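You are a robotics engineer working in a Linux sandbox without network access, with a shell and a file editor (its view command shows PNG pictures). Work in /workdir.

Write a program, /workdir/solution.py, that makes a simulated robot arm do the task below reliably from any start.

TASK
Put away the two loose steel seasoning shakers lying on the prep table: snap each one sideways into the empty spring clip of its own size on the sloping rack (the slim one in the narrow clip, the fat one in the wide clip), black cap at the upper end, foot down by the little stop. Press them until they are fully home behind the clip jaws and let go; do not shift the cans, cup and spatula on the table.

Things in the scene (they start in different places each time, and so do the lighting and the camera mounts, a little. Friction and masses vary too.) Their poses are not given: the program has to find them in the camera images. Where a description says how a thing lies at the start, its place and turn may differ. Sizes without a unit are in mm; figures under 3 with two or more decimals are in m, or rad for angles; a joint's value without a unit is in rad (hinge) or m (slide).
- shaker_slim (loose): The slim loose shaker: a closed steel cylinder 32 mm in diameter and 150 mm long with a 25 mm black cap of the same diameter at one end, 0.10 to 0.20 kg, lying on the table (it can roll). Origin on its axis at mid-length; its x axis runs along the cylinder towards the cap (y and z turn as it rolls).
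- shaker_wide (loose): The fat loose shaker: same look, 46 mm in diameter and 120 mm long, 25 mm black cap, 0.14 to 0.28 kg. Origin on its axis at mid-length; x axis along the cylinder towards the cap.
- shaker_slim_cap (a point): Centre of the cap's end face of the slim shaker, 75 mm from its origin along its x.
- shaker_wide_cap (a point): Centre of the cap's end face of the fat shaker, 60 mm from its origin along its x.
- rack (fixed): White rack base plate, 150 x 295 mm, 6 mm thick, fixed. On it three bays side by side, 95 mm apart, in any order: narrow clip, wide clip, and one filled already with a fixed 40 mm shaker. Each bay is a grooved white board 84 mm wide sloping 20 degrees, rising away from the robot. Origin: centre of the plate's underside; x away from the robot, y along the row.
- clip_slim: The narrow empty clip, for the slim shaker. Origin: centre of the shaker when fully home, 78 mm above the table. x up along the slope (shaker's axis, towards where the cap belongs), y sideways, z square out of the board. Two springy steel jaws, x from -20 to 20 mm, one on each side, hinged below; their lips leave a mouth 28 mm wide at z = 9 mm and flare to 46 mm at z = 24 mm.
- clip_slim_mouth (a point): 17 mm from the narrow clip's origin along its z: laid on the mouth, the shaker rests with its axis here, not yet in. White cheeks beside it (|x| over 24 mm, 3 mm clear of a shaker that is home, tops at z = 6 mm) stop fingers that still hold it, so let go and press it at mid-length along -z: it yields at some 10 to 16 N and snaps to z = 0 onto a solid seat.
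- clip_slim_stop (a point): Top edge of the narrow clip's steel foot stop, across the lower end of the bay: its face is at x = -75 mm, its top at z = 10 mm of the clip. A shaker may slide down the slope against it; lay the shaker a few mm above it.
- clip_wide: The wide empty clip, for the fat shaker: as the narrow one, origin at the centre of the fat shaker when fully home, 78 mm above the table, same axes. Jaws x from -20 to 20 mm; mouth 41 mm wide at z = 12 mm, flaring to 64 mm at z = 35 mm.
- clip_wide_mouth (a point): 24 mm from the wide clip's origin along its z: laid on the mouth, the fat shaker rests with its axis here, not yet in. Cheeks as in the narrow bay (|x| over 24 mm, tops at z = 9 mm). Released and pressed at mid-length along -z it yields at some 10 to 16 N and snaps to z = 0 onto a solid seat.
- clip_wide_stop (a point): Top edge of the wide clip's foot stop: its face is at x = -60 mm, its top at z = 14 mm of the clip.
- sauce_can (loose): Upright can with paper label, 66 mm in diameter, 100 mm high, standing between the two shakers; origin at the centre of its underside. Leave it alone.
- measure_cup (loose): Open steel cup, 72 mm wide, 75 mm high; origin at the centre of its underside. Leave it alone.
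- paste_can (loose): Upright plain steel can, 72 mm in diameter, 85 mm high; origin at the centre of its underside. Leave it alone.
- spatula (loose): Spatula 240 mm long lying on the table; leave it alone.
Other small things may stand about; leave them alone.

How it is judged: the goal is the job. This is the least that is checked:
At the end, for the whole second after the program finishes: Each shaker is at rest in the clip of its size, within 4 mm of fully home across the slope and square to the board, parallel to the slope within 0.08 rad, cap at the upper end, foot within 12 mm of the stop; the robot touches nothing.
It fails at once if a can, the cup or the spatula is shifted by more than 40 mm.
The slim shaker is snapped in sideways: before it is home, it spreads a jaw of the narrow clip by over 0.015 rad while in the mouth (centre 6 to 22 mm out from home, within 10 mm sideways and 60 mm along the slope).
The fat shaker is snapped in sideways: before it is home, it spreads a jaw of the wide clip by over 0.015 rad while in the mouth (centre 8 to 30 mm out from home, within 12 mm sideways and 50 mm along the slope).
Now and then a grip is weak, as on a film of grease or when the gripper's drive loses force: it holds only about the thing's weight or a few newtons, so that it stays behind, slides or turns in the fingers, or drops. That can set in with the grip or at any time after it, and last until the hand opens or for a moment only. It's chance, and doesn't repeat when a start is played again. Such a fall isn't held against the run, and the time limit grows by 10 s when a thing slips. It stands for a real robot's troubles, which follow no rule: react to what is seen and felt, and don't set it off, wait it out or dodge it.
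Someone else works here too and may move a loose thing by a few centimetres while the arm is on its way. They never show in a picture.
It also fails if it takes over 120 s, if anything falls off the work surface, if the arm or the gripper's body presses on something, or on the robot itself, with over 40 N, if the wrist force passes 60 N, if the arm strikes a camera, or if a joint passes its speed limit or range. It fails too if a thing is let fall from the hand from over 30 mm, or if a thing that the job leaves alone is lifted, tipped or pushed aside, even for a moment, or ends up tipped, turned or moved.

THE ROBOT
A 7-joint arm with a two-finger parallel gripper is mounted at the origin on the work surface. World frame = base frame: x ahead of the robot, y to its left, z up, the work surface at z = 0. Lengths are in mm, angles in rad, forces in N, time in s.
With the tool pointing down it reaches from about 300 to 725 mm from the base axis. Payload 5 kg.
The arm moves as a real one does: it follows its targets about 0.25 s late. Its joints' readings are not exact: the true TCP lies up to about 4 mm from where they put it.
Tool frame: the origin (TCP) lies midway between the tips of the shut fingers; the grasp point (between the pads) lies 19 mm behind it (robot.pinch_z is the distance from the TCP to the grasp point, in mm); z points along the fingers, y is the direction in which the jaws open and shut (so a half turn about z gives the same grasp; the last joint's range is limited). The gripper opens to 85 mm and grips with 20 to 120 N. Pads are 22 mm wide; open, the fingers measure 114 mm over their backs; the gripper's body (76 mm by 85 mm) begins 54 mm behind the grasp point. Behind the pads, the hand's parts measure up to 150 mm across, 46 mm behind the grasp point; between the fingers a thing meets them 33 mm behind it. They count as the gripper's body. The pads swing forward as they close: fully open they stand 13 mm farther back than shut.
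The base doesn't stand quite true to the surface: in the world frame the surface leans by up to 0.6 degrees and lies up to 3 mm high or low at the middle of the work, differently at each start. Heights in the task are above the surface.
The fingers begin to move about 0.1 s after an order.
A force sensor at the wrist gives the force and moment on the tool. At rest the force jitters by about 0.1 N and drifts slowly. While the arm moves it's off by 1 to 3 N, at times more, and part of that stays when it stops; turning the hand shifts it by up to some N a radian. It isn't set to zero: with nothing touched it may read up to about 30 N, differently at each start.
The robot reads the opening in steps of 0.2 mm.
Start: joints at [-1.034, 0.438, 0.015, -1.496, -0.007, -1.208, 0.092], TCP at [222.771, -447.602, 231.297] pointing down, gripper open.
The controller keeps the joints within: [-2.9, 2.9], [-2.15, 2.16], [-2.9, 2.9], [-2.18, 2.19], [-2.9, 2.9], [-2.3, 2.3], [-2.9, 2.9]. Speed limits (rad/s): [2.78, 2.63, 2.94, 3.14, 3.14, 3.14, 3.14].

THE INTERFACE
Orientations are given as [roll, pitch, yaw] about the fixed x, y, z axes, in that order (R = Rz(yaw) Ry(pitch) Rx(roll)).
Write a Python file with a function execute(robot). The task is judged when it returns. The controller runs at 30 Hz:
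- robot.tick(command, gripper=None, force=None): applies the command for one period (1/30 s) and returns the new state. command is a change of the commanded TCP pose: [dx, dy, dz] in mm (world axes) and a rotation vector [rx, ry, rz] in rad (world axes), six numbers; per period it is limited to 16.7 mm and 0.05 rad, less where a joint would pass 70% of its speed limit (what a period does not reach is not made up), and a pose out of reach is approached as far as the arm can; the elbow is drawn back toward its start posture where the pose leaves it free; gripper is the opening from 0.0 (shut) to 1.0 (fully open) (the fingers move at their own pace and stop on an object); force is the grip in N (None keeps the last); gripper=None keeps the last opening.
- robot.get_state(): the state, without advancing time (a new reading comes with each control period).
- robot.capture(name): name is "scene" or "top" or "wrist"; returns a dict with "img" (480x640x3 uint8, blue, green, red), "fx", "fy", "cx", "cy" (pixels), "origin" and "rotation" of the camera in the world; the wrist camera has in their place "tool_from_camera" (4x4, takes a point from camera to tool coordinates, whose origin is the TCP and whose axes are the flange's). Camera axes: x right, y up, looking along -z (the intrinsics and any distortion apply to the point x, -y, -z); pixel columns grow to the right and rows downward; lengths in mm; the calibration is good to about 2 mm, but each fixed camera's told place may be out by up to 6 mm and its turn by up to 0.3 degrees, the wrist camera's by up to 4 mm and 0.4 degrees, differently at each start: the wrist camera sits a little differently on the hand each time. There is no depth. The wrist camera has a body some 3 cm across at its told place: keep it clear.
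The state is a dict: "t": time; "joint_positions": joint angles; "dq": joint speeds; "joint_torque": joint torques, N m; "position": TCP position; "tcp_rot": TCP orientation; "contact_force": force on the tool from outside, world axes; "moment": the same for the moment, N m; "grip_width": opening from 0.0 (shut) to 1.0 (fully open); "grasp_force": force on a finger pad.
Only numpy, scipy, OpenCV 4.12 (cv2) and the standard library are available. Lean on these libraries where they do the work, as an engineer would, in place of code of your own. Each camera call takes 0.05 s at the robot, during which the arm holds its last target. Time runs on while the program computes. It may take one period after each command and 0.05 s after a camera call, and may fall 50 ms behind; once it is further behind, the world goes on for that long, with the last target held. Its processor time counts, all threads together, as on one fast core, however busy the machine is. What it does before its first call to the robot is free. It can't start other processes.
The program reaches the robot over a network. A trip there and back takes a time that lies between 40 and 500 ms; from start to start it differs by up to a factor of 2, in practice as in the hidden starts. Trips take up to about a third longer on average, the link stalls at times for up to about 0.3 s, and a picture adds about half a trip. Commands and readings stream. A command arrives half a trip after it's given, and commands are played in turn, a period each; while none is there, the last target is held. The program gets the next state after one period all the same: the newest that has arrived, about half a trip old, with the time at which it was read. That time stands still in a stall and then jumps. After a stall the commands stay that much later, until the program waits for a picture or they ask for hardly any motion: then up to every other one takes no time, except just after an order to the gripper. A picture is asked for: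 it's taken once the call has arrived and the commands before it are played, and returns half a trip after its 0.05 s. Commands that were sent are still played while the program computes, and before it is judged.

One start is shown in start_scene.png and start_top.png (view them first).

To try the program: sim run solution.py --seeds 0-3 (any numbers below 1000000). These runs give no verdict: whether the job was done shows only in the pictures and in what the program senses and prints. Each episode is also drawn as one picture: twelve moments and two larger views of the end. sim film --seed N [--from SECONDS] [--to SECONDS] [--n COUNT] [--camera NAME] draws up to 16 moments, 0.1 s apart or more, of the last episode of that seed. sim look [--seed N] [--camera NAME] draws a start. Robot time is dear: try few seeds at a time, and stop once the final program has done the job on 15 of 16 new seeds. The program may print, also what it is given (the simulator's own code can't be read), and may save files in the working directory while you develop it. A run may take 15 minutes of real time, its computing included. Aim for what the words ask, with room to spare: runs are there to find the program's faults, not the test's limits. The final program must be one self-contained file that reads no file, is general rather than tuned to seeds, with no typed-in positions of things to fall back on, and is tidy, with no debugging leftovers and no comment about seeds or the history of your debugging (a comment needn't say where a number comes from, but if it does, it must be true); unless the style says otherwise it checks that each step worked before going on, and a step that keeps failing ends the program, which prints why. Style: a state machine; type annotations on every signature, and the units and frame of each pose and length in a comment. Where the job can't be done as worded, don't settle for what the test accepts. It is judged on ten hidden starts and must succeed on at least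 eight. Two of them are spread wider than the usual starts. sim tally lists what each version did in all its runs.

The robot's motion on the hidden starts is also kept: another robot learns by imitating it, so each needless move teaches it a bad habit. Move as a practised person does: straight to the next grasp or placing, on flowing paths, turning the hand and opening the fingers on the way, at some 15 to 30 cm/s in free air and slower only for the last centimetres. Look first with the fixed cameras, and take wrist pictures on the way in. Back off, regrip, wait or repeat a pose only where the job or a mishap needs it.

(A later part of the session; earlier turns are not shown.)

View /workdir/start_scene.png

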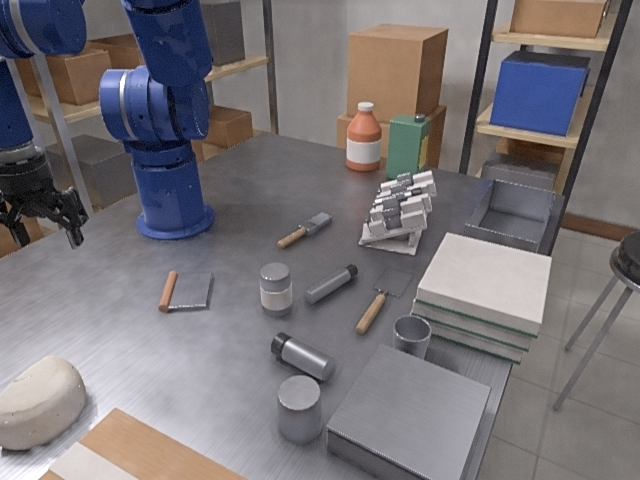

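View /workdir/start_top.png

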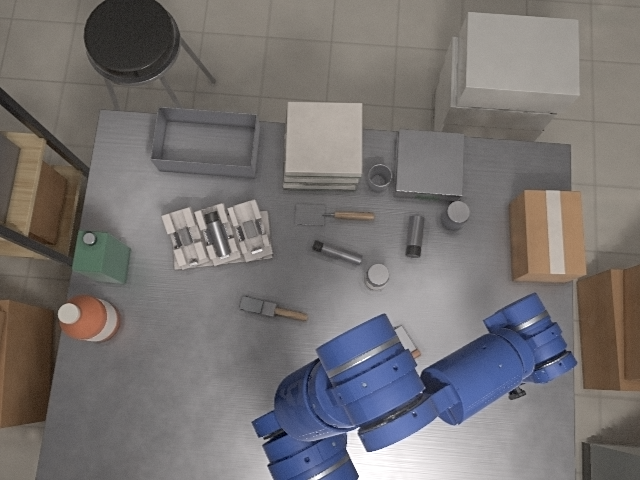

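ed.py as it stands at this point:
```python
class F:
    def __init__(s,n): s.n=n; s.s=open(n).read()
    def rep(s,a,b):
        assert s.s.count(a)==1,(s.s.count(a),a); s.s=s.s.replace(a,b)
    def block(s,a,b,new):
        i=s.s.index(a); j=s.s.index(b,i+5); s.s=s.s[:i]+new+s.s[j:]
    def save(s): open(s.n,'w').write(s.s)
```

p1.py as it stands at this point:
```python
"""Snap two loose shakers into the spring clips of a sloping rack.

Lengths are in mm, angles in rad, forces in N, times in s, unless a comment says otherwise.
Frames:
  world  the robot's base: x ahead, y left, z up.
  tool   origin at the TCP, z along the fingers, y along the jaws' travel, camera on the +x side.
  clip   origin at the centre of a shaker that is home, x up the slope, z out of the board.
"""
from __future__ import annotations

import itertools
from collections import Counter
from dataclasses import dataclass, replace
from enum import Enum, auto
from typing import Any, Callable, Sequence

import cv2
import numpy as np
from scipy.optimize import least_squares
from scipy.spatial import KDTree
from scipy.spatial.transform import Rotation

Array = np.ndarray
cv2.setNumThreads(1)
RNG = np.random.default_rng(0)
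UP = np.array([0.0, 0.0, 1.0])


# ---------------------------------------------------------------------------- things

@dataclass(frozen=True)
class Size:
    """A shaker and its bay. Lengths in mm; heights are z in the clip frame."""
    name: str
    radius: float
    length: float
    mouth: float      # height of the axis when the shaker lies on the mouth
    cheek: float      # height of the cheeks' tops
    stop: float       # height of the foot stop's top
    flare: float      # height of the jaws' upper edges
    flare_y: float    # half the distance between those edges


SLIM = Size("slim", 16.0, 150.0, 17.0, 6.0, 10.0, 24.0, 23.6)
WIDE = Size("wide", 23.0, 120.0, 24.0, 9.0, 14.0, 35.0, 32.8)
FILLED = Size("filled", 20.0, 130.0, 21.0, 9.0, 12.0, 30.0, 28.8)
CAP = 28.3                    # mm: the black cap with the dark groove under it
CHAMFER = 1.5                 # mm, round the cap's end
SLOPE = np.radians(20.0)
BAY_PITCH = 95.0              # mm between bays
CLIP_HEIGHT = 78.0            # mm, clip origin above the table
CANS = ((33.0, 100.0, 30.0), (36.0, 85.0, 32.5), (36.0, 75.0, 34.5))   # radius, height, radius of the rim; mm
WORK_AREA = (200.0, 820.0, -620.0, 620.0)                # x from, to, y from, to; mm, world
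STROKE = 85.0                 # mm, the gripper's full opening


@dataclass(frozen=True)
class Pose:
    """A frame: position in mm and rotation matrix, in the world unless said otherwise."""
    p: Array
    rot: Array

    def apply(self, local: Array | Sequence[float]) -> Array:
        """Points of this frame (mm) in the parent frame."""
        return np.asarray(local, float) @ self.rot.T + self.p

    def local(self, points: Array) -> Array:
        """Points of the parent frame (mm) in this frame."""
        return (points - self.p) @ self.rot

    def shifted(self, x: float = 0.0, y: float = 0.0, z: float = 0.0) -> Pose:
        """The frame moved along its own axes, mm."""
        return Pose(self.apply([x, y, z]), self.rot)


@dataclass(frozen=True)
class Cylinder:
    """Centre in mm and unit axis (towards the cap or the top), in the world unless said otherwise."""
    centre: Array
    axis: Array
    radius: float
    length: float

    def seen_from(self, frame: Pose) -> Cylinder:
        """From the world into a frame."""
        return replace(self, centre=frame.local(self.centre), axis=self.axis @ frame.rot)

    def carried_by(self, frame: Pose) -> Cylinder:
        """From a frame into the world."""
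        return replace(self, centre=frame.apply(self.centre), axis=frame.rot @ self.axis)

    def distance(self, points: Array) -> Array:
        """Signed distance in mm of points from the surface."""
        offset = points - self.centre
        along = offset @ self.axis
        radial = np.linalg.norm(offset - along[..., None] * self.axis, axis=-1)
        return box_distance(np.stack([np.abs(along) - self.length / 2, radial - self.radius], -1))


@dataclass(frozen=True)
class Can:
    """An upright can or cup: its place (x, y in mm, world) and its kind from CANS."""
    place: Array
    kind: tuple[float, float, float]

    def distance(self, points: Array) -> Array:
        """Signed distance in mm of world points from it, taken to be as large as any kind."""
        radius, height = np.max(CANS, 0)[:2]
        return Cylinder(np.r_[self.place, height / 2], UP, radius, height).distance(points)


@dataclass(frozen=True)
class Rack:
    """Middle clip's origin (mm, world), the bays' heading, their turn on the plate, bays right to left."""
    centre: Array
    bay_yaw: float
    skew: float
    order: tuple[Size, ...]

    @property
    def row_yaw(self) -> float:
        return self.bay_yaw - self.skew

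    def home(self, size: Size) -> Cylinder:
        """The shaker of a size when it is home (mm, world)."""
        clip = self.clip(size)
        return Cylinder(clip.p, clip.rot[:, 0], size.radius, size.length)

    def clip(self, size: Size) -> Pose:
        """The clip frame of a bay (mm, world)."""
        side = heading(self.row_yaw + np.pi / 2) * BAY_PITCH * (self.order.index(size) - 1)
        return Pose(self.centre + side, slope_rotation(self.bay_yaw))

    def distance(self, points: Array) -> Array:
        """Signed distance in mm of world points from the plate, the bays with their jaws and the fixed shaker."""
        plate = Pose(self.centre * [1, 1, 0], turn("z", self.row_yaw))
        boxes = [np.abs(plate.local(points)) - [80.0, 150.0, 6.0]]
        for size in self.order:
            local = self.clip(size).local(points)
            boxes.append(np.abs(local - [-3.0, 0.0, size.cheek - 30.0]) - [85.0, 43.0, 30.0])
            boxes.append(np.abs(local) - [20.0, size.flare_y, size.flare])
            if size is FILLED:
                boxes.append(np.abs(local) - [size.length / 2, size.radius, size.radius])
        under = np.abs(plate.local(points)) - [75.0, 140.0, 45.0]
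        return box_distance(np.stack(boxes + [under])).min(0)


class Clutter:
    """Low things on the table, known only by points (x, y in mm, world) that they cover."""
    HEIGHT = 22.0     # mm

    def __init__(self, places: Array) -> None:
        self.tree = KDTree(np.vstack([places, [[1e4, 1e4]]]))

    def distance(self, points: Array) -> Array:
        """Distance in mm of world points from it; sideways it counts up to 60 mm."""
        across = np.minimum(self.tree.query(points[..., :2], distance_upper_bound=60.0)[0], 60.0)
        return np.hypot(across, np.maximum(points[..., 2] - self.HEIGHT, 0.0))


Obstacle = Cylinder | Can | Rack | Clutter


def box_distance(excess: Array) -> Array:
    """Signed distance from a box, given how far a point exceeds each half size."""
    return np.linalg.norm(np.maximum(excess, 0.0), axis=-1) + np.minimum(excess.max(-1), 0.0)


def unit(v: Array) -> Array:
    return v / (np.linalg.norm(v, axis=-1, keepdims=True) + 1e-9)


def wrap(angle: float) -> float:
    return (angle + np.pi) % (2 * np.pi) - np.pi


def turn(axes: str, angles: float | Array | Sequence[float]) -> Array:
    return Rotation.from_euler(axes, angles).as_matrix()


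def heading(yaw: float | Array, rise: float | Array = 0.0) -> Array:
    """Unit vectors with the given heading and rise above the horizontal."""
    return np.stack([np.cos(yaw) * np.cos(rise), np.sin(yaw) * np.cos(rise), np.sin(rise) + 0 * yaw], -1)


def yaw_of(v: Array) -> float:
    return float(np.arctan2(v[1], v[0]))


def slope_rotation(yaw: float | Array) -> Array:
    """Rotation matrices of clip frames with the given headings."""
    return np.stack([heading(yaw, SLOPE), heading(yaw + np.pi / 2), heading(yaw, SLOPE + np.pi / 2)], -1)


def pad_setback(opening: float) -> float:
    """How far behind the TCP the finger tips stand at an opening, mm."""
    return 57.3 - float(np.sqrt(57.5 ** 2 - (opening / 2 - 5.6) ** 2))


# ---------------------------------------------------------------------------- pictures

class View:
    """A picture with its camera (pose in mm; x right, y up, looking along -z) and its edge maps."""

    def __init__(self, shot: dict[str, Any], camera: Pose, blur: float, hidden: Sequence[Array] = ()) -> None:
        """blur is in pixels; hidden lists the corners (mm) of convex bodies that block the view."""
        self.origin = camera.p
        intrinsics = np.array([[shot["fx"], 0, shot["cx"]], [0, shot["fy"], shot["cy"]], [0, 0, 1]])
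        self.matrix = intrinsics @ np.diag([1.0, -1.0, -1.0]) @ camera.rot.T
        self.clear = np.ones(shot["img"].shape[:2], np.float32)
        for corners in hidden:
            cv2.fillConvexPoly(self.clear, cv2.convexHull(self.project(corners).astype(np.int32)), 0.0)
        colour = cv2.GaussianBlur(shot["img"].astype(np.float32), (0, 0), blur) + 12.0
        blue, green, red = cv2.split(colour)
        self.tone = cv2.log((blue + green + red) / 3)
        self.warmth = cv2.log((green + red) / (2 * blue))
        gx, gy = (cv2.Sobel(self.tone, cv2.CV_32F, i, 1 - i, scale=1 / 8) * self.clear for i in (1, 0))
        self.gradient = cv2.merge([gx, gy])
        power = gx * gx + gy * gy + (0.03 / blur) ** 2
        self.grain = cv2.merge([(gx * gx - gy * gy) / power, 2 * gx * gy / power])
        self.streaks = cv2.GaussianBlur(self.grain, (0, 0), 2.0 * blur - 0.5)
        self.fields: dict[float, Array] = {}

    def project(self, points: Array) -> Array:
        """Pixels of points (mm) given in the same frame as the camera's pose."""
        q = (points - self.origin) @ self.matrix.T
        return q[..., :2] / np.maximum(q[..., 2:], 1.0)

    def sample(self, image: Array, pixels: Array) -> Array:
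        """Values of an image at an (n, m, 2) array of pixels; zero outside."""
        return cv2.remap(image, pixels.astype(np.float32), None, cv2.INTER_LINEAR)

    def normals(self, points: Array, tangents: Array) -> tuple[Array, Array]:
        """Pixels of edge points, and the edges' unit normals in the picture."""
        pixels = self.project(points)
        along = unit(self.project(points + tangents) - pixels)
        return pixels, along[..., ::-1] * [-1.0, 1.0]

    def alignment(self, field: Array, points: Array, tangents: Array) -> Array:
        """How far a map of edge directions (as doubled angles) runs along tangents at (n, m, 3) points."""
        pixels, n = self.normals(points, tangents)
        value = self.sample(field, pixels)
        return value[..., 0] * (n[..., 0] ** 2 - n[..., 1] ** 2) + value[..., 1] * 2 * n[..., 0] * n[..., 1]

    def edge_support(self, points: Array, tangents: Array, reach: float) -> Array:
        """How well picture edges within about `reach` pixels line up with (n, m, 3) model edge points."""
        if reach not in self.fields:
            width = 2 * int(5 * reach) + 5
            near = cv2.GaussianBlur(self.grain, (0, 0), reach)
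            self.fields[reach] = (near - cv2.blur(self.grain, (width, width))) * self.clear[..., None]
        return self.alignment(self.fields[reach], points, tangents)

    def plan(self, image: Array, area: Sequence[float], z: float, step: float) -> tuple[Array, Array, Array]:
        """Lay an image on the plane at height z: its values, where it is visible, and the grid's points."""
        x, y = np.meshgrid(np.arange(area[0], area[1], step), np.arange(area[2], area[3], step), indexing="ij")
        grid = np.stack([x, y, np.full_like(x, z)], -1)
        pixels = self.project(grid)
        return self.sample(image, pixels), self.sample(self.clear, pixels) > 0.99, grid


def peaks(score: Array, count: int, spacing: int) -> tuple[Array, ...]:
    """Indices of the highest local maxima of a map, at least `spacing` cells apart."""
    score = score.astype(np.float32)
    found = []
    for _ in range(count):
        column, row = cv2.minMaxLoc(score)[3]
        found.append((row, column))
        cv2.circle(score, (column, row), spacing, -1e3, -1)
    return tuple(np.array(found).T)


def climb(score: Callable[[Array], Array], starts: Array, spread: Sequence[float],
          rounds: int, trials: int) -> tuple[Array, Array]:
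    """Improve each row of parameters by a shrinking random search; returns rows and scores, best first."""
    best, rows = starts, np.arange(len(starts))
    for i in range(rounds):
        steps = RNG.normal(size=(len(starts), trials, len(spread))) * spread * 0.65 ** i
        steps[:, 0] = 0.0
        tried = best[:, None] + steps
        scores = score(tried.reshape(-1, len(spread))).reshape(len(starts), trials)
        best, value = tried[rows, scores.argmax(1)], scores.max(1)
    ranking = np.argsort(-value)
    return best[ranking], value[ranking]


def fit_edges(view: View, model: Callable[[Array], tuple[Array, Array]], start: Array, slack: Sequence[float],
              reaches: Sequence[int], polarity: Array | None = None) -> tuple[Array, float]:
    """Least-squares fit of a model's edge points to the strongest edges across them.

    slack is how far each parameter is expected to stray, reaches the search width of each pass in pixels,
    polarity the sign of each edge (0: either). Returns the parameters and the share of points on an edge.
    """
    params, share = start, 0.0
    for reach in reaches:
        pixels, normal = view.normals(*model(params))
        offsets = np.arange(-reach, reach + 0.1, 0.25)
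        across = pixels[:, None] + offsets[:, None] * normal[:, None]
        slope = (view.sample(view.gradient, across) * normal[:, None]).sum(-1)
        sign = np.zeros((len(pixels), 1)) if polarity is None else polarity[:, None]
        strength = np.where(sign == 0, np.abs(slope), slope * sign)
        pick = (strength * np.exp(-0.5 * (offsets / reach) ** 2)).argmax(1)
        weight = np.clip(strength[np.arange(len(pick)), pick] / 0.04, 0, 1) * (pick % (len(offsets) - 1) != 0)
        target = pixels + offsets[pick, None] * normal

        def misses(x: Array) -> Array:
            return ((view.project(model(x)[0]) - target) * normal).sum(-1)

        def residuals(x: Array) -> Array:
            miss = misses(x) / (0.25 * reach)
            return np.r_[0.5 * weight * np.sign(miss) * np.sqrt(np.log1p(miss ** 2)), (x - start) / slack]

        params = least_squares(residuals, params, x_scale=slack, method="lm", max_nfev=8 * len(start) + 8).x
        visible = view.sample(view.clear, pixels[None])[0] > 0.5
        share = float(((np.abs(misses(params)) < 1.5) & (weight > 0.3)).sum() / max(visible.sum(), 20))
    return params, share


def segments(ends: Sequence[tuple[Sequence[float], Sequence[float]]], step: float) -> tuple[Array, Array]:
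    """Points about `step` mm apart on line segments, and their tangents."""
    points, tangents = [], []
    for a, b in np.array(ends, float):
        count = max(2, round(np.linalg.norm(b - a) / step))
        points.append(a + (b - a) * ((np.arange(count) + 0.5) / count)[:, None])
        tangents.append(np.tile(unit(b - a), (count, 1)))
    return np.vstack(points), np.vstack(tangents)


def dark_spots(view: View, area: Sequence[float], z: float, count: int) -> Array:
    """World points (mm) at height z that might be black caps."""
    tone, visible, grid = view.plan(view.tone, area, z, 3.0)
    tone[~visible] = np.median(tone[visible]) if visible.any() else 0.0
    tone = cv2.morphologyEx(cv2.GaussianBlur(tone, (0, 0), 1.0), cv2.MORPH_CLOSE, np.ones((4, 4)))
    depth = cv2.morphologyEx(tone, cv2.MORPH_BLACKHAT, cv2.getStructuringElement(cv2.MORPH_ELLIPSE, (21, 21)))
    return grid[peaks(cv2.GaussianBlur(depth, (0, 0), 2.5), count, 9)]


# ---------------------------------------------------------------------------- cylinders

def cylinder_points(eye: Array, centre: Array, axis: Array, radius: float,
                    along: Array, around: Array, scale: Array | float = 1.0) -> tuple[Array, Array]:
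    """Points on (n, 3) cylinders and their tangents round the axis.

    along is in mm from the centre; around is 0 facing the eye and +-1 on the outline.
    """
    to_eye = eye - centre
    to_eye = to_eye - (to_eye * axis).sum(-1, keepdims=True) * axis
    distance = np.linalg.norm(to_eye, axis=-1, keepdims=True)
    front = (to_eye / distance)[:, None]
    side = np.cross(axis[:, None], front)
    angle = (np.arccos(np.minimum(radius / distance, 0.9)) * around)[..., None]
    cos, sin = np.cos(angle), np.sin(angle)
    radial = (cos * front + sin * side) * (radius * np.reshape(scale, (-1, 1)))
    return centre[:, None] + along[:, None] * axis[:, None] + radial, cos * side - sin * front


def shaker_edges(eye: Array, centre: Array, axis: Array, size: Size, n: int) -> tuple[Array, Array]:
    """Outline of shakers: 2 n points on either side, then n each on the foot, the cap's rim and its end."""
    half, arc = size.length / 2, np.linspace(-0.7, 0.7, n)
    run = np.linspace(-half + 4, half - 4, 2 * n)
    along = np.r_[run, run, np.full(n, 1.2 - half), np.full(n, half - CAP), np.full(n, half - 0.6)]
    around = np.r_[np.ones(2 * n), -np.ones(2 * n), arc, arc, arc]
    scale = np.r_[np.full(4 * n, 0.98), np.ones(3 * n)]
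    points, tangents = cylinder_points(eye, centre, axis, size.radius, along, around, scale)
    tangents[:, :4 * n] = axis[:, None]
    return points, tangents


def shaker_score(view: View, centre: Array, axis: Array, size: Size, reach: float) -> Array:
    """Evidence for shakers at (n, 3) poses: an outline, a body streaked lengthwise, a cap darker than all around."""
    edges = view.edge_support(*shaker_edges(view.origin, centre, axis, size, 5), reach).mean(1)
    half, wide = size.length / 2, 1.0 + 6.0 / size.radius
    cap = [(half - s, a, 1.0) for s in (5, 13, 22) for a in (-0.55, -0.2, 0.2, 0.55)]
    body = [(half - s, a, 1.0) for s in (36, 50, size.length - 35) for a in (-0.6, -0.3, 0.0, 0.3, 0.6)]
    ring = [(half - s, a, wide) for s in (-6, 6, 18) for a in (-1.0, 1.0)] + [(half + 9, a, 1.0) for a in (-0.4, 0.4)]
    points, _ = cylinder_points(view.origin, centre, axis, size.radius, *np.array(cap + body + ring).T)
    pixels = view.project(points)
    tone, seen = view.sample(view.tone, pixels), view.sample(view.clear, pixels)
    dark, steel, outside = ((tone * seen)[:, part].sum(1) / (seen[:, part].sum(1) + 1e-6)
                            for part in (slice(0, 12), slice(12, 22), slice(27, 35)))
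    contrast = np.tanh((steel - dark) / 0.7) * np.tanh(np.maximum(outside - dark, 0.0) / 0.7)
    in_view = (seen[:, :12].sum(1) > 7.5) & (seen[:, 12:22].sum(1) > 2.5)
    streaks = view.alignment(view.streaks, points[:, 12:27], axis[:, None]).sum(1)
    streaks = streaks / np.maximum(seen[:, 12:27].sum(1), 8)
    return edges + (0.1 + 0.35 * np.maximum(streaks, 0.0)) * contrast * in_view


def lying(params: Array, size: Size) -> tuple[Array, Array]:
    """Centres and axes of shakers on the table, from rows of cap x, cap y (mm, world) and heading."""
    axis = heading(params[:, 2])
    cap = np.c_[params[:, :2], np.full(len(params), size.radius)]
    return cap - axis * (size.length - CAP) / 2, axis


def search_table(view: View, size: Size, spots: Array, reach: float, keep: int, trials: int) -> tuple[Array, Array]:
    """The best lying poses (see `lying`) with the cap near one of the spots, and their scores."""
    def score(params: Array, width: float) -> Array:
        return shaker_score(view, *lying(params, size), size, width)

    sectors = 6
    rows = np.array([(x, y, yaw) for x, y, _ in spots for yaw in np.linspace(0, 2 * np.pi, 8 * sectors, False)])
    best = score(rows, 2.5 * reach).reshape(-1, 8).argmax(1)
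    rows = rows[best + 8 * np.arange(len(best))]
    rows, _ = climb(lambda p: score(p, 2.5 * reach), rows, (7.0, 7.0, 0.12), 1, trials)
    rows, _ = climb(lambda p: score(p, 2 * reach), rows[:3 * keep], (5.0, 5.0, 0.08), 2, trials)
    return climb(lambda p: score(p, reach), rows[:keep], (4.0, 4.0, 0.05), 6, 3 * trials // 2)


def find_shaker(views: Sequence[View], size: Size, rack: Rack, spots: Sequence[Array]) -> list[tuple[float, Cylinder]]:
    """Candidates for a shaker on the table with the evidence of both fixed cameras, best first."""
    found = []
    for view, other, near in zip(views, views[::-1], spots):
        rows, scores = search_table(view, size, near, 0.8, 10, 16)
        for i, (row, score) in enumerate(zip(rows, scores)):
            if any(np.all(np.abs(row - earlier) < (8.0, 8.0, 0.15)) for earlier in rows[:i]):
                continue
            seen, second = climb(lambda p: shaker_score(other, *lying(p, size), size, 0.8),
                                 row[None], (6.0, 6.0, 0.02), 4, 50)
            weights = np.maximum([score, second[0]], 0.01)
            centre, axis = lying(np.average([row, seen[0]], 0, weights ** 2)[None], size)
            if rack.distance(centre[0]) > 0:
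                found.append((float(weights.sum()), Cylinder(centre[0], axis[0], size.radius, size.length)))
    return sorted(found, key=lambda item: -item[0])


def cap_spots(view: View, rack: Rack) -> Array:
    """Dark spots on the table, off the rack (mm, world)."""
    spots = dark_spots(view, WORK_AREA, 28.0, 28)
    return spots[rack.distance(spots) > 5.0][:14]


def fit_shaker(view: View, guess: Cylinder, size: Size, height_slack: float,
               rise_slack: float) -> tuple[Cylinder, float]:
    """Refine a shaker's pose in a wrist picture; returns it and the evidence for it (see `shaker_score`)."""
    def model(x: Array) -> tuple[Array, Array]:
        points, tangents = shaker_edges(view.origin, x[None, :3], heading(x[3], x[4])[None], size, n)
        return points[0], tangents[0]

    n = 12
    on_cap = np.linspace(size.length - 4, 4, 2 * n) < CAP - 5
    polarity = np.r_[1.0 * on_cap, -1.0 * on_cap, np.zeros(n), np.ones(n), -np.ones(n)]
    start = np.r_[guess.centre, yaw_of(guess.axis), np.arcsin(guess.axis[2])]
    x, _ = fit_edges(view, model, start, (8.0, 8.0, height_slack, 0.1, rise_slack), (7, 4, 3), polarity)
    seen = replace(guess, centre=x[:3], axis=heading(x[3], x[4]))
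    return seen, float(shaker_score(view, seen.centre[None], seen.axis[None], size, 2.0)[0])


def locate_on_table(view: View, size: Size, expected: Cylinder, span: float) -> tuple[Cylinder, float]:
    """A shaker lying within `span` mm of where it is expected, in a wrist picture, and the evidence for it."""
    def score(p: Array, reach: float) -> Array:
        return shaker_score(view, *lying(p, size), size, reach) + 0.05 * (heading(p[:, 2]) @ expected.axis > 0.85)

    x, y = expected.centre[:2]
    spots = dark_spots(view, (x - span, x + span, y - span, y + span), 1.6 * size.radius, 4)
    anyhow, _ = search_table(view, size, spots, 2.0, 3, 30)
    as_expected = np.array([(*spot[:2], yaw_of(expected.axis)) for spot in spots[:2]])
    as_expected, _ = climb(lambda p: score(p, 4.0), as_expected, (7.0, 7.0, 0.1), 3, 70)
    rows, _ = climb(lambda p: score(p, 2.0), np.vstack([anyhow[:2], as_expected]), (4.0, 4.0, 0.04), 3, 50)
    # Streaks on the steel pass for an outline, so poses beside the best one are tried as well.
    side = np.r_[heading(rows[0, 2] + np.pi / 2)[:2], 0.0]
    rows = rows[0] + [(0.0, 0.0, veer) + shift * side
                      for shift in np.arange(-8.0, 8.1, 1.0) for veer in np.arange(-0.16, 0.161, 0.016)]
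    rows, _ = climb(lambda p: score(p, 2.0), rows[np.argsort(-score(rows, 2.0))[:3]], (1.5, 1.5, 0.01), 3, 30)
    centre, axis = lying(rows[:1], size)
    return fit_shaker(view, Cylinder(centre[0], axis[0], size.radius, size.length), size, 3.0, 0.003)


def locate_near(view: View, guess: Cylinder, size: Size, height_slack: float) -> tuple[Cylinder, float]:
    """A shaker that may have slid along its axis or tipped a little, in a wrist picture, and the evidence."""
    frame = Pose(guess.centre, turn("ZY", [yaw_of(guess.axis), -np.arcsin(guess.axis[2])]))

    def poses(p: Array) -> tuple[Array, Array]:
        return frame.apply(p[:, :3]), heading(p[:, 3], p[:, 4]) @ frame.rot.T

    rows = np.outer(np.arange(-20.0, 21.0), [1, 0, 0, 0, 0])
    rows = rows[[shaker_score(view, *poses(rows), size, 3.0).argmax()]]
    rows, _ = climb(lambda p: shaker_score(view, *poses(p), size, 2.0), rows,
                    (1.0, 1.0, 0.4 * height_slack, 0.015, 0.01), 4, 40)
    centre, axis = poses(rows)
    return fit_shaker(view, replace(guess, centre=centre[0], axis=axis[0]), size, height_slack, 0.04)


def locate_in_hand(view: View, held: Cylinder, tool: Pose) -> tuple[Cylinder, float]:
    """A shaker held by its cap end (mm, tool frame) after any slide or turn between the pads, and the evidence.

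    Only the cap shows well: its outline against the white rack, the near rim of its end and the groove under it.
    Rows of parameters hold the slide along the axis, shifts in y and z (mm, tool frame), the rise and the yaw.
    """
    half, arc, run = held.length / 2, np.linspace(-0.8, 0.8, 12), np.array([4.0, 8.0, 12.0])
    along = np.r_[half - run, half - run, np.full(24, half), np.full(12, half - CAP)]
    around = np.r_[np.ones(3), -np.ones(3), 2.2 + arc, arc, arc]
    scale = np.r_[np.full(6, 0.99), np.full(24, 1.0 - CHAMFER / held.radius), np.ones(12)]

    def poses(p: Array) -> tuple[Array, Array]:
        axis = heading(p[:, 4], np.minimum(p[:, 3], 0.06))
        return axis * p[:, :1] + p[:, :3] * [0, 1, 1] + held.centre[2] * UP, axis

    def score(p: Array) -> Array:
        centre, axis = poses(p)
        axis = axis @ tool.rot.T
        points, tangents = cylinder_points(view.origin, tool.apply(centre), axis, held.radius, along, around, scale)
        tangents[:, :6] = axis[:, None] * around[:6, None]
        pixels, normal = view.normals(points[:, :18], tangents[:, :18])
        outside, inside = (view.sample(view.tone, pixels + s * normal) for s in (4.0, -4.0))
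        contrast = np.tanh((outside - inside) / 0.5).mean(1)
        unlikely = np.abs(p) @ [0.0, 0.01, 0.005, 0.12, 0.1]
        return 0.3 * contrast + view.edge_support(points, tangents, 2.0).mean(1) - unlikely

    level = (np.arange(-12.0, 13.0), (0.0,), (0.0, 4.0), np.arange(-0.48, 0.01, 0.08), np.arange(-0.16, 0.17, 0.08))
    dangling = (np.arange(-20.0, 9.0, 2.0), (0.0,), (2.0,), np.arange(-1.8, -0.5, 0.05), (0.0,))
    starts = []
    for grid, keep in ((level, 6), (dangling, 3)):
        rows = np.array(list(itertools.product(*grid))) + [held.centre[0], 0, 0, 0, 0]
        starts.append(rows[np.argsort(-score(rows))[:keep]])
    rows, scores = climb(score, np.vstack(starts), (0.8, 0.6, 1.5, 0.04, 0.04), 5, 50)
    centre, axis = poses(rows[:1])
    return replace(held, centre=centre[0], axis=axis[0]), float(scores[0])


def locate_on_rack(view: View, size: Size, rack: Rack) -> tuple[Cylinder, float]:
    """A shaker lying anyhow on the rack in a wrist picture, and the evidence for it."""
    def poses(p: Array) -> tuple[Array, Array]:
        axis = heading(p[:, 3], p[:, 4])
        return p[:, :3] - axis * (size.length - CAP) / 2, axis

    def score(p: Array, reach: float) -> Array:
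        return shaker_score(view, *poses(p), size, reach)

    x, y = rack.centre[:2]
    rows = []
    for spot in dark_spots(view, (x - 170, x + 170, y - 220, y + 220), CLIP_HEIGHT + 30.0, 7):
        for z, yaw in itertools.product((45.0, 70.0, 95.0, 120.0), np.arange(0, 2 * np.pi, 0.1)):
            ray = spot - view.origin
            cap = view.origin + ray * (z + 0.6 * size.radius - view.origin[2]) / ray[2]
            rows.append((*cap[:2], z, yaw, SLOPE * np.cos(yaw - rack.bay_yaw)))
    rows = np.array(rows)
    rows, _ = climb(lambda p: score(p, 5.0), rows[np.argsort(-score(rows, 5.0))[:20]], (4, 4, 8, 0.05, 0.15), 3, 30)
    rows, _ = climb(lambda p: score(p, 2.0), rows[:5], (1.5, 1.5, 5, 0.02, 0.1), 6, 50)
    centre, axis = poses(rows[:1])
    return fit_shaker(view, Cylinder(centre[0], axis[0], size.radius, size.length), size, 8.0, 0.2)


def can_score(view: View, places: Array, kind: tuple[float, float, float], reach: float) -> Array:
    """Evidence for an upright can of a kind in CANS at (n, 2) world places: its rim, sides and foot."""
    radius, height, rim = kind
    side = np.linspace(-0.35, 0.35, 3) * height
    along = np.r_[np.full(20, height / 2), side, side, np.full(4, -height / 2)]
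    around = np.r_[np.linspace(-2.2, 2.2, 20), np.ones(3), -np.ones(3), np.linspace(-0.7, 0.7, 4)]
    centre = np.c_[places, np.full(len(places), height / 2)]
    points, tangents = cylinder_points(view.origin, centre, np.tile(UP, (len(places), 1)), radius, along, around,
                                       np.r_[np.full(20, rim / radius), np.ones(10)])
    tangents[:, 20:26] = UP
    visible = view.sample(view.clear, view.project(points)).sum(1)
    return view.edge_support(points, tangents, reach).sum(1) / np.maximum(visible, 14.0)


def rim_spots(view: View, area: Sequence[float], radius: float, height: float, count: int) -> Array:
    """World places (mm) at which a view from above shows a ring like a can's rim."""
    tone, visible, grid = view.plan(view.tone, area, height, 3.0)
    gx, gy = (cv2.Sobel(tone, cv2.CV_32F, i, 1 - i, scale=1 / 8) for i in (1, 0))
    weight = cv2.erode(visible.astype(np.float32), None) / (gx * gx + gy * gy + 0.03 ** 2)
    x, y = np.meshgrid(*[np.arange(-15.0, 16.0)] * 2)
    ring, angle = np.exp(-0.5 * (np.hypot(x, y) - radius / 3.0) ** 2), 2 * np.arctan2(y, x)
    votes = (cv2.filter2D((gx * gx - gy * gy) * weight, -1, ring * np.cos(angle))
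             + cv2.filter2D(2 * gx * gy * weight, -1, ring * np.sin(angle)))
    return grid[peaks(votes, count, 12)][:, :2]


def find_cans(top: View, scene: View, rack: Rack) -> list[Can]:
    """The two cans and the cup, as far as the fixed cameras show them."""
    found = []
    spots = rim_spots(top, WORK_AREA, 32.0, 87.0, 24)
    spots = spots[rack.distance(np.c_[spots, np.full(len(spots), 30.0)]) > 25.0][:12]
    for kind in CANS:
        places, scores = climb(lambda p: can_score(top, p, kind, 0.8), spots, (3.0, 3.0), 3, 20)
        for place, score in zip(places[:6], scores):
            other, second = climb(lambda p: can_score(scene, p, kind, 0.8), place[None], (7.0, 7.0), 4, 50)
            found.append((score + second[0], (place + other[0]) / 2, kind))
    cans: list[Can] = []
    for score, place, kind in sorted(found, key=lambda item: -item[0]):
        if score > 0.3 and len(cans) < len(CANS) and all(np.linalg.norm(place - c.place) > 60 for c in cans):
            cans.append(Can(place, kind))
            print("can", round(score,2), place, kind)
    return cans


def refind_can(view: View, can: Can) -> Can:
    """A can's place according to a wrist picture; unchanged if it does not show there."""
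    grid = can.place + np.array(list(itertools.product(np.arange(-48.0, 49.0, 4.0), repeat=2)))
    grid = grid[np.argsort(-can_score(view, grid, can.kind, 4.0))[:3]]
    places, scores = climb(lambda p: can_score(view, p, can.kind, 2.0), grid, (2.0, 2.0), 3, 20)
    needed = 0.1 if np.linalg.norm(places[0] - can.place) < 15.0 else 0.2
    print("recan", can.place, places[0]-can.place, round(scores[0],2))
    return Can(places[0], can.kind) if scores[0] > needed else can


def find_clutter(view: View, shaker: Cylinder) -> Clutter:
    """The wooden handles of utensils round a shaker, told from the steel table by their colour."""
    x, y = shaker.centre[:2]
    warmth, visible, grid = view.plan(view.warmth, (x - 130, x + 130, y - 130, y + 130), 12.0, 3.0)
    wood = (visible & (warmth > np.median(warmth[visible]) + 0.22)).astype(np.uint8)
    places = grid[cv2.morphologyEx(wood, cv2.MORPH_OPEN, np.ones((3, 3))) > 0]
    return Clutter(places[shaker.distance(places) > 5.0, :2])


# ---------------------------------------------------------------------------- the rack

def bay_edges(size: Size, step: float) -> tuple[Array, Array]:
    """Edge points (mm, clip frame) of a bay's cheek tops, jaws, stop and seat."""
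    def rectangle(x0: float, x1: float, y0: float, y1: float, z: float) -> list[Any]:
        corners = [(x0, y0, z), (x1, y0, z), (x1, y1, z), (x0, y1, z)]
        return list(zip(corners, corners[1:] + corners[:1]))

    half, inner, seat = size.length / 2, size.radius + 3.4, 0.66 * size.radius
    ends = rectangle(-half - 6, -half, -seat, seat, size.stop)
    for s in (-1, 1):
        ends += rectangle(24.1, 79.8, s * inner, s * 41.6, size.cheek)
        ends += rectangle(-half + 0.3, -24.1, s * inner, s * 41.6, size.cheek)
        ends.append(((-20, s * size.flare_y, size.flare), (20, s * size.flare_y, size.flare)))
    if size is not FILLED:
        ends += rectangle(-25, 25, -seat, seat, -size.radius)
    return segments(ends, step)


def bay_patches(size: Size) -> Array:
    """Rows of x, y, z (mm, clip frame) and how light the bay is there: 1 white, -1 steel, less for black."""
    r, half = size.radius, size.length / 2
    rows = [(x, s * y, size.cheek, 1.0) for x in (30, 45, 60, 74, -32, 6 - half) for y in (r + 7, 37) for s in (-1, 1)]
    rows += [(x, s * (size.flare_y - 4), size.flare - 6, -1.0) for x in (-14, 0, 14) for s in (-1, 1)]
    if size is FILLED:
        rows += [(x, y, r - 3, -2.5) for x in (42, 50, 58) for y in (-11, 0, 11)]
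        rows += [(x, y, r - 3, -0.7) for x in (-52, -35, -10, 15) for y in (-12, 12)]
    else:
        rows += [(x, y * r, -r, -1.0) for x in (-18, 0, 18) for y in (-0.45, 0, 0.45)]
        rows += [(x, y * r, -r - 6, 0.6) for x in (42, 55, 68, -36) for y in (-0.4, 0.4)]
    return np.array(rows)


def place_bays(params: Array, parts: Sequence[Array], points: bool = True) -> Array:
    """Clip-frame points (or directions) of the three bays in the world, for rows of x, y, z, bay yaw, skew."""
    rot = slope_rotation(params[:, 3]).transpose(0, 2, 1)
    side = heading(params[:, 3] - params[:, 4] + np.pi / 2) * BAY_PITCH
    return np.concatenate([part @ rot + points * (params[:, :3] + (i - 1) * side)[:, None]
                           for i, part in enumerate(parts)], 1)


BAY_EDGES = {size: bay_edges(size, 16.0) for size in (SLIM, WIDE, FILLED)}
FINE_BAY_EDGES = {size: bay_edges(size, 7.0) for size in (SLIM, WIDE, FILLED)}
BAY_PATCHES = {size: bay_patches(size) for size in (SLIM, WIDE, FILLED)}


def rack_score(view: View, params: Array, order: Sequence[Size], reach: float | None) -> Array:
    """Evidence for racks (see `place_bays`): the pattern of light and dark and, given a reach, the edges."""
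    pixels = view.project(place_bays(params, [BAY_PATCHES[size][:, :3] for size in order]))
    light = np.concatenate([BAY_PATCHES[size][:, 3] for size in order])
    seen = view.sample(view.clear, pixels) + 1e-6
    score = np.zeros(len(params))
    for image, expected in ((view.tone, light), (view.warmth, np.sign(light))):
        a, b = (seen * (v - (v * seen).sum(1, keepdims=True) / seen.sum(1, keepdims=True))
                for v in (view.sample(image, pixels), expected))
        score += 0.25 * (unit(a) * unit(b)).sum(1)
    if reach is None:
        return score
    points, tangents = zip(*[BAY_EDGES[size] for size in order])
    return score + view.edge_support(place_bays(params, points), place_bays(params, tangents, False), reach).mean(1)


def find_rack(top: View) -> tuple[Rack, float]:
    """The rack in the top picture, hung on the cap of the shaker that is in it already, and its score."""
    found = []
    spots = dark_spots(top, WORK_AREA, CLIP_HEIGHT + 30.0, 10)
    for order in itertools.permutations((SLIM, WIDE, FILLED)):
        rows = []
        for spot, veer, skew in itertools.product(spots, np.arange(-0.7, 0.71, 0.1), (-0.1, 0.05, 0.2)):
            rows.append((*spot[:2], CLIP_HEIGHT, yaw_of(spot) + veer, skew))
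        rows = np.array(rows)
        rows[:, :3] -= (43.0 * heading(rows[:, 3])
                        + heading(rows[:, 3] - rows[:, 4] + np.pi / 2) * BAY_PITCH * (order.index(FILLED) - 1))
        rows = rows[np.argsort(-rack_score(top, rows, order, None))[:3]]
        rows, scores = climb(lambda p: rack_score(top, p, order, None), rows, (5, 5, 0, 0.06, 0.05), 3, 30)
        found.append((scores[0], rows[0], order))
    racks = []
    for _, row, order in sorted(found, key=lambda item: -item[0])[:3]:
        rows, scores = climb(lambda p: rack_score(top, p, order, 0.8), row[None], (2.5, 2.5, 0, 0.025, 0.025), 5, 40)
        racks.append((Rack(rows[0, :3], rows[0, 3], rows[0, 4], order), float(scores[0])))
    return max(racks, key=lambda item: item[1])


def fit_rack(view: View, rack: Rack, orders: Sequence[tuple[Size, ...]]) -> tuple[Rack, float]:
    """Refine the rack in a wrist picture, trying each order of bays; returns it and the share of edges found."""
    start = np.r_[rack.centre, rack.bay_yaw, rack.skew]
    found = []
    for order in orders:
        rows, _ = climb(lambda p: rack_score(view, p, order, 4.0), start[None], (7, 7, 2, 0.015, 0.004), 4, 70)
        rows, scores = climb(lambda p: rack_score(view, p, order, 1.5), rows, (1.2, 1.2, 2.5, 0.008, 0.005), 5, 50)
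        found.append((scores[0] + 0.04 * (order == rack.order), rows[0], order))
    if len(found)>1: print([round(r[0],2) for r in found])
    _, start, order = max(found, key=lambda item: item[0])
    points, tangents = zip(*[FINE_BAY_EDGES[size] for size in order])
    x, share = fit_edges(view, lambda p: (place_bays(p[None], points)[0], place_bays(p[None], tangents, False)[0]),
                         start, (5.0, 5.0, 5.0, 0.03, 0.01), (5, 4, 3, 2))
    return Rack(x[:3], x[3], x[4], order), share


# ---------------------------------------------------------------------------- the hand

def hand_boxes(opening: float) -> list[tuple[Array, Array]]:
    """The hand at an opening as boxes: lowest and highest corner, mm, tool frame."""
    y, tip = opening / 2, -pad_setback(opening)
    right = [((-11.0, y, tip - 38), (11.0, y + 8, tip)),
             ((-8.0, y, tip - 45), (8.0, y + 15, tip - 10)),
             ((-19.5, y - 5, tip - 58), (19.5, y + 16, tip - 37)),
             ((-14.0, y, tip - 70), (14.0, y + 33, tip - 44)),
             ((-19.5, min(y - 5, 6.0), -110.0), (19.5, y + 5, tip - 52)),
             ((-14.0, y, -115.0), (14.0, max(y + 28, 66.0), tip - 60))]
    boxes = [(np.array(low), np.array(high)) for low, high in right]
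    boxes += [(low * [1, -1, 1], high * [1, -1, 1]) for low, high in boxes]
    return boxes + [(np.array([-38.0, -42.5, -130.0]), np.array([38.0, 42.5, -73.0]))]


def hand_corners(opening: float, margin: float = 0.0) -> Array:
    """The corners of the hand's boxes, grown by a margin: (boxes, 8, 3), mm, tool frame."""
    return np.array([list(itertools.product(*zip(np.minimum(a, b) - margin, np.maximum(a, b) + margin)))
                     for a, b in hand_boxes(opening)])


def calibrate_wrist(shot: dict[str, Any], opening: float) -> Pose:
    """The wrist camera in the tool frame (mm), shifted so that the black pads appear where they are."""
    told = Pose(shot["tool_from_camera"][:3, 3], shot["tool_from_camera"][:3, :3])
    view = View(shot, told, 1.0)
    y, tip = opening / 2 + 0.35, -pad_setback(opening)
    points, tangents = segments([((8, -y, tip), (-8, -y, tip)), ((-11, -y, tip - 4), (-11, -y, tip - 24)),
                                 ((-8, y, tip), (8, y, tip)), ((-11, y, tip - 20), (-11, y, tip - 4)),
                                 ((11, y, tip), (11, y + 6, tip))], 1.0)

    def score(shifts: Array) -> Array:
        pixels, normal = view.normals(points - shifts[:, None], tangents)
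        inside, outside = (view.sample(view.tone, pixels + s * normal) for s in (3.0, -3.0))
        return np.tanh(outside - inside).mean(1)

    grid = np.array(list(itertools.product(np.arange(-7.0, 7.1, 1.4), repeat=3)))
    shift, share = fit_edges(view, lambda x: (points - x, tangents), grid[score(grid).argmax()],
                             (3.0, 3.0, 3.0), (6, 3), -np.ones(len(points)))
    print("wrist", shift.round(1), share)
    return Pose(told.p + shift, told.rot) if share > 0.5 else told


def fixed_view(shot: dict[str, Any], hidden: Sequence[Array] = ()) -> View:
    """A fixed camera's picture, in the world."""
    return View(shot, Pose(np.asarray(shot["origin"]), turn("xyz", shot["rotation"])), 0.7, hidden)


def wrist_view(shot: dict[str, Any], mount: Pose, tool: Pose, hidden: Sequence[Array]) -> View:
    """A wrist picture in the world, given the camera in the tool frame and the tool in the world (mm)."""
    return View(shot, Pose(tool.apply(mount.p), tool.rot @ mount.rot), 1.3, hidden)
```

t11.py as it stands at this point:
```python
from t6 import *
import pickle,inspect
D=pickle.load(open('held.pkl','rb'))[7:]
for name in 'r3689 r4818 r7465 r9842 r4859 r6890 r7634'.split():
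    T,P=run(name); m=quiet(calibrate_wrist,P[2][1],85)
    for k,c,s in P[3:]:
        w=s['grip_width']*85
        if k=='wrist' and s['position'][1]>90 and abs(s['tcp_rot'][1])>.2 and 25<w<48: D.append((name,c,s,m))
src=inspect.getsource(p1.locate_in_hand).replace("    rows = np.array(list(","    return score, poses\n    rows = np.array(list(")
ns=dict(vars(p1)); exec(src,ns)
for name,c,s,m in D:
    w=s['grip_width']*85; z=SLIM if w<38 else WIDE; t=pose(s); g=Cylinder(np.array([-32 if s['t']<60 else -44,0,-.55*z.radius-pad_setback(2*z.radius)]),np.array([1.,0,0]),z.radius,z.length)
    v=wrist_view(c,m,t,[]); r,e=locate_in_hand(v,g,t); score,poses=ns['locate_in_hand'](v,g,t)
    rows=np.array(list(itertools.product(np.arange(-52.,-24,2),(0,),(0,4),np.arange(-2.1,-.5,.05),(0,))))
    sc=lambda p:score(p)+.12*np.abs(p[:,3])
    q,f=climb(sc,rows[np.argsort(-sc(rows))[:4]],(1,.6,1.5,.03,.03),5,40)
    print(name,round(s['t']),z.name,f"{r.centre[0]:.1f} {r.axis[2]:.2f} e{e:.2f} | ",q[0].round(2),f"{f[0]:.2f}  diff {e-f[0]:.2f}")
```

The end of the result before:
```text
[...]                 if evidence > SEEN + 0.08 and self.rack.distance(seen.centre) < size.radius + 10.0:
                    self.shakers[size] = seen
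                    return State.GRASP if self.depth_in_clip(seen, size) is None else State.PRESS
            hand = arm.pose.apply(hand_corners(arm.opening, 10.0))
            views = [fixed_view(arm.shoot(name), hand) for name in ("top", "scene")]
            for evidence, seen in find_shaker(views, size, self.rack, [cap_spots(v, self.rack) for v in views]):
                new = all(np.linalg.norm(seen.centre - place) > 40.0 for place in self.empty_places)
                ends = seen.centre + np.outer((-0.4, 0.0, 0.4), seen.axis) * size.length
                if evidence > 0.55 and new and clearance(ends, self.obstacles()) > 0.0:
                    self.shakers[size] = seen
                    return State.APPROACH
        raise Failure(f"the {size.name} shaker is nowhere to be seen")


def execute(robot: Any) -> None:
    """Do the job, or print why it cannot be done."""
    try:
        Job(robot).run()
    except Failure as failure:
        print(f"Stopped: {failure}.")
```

```bash
cd /workdir && cat > e.py <<'E'
from ed import F
f=F('p1.py')
f.rep('''def locate_on_rack(''','''def level_in_hand(view: View, held: Cylinder, tool: Pose) -> float:
    """Evidence that a shaker held by its foot end (mm, tool frame) still sticks out level under the camera."""
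    along, around = np.tile(np.linspace(44.0, 76.0, 8), 2), np.repeat([1.0, -1.0], 8)
    rise, yaw = np.array(list(itertools.product(np.arange(-0.1, 0.21, 0.05), np.arange(-0.18, 0.181, 0.01)))).T
    axis = heading(yaw, rise) @ tool.rot.T
    pads = np.tile(tool.apply(held.centre[2] * UP), (len(axis), 1))
    points, _ = cylinder_points(view.origin, pads, axis, held.radius, along, around)
    return float(view.edge_support(points, axis[:, None], 2.0).reshape(-1, 2, 8).mean(2).min(1).max())


def locate_on_rack(''')
f.save()
E
python3 e.py; python3 - <<'E'
s=open('/workdir/t11.py').read(); s=s[:s.index("src=inspect")].replace("[7:]","")+'''
for name,c,s,m in D:
    w=s['grip_width']*85; z=SLIM if w<38 else WIDE; t=pose(s); g=Cylinder(np.array([46,0,-.55*z.radius-pad_setback(2*z.radius)]),np.array([1.,0,0]),z.radius,z.length)
    v=wrist_view(c,m,t,[]); print(name,round(s['t']),z.name,round(level_in_hand(v,g,t),2),end=' | ')
'''
open('/workdir/t13.py','w').write(s)
E
OMP_NUM_THREADS=1 python3 t13.py
```

```text
r0622 10 wide 0.29 | r0622 27 wide 0.21 | r0622 41 slim 0.27 | r0622 55 slim 0.31 | r0622 70 slim 0.21 | r0622 85 slim 0.24 | r0622 100 slim 0.24 | r3482 14 wide 0.06 | r3482 31 wide 0.1 | r1452 10 slim 0.07 | r1452 27 slim 0.08 | r1452 43 slim 0.08 | r6543 10 wide 0.14 | r6543 27 wide 0.13 | r6543 44 wide 0.14 | r3141 14 wide 0.07 | r3141 28 slim 0.05 | r5380 10 slim 0.05 | r5380 24 wide 0.01 | r8592 10 wide 0.2 | r8592 25 slim 0.08 | r8592 42 slim 0.09 | r0704 12 wide 0.12 | r0704 31 wide 0.25 | r0704 46 slim 0.07 | r6984 20 slim 0.03 | r6984 34 wide 0.15 | r6984 49 wide 0.15 | r0835 11 wide 0.01 | r0835 26 slim 0.05 | r4459 11 slim 0.04 | r4459 24 wide 0.17 | r5049 11 wide 0.1 | r5049 24 slim 0.15 | r0274 12 wide 0.02 | r0274 26 slim 0.14 | r5080 11 slim 0.04 | r5080 25 wide 0.15 | r3720 12 slim 0.13 | r3720 28 wide 0.18 | r3751 11 slim 0.08 | r3751 26 wide 0.21 | r2632 12 wide 0.02 | r2632 27 slim 0.04 | r2298 12 slim 0.1 | r2298 25 wide 0.05 | r5021 13 wide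 0.12 | r5021 31 wide 0.11 | r5021 47 wide 0.12 | r5021 63 slim 0.15 | r3689 23 wide 0.2 | r3689 37 slim 0.11 | r4818 21 slim 0.15 | r4818 45 wide 0.03 | r7465 12 slim 0.08 | r7465 23 slim 0.1 | r7465 36 wide 0.17 | r9842 12 wide 0.04 | r9842 29 wide 0.03 | r9842 44 slim 0.14 | r4859 13 wide 0.11 | r4859 28 slim 0.17 | r6890 11 wide 0.03 | r6890 21 wide 0.27 | r6890 35 slim 0.25 | r7634 12 slim 0.11 | r7634 19 slim 0.13 | r7634 34 wide 0.08 |
```

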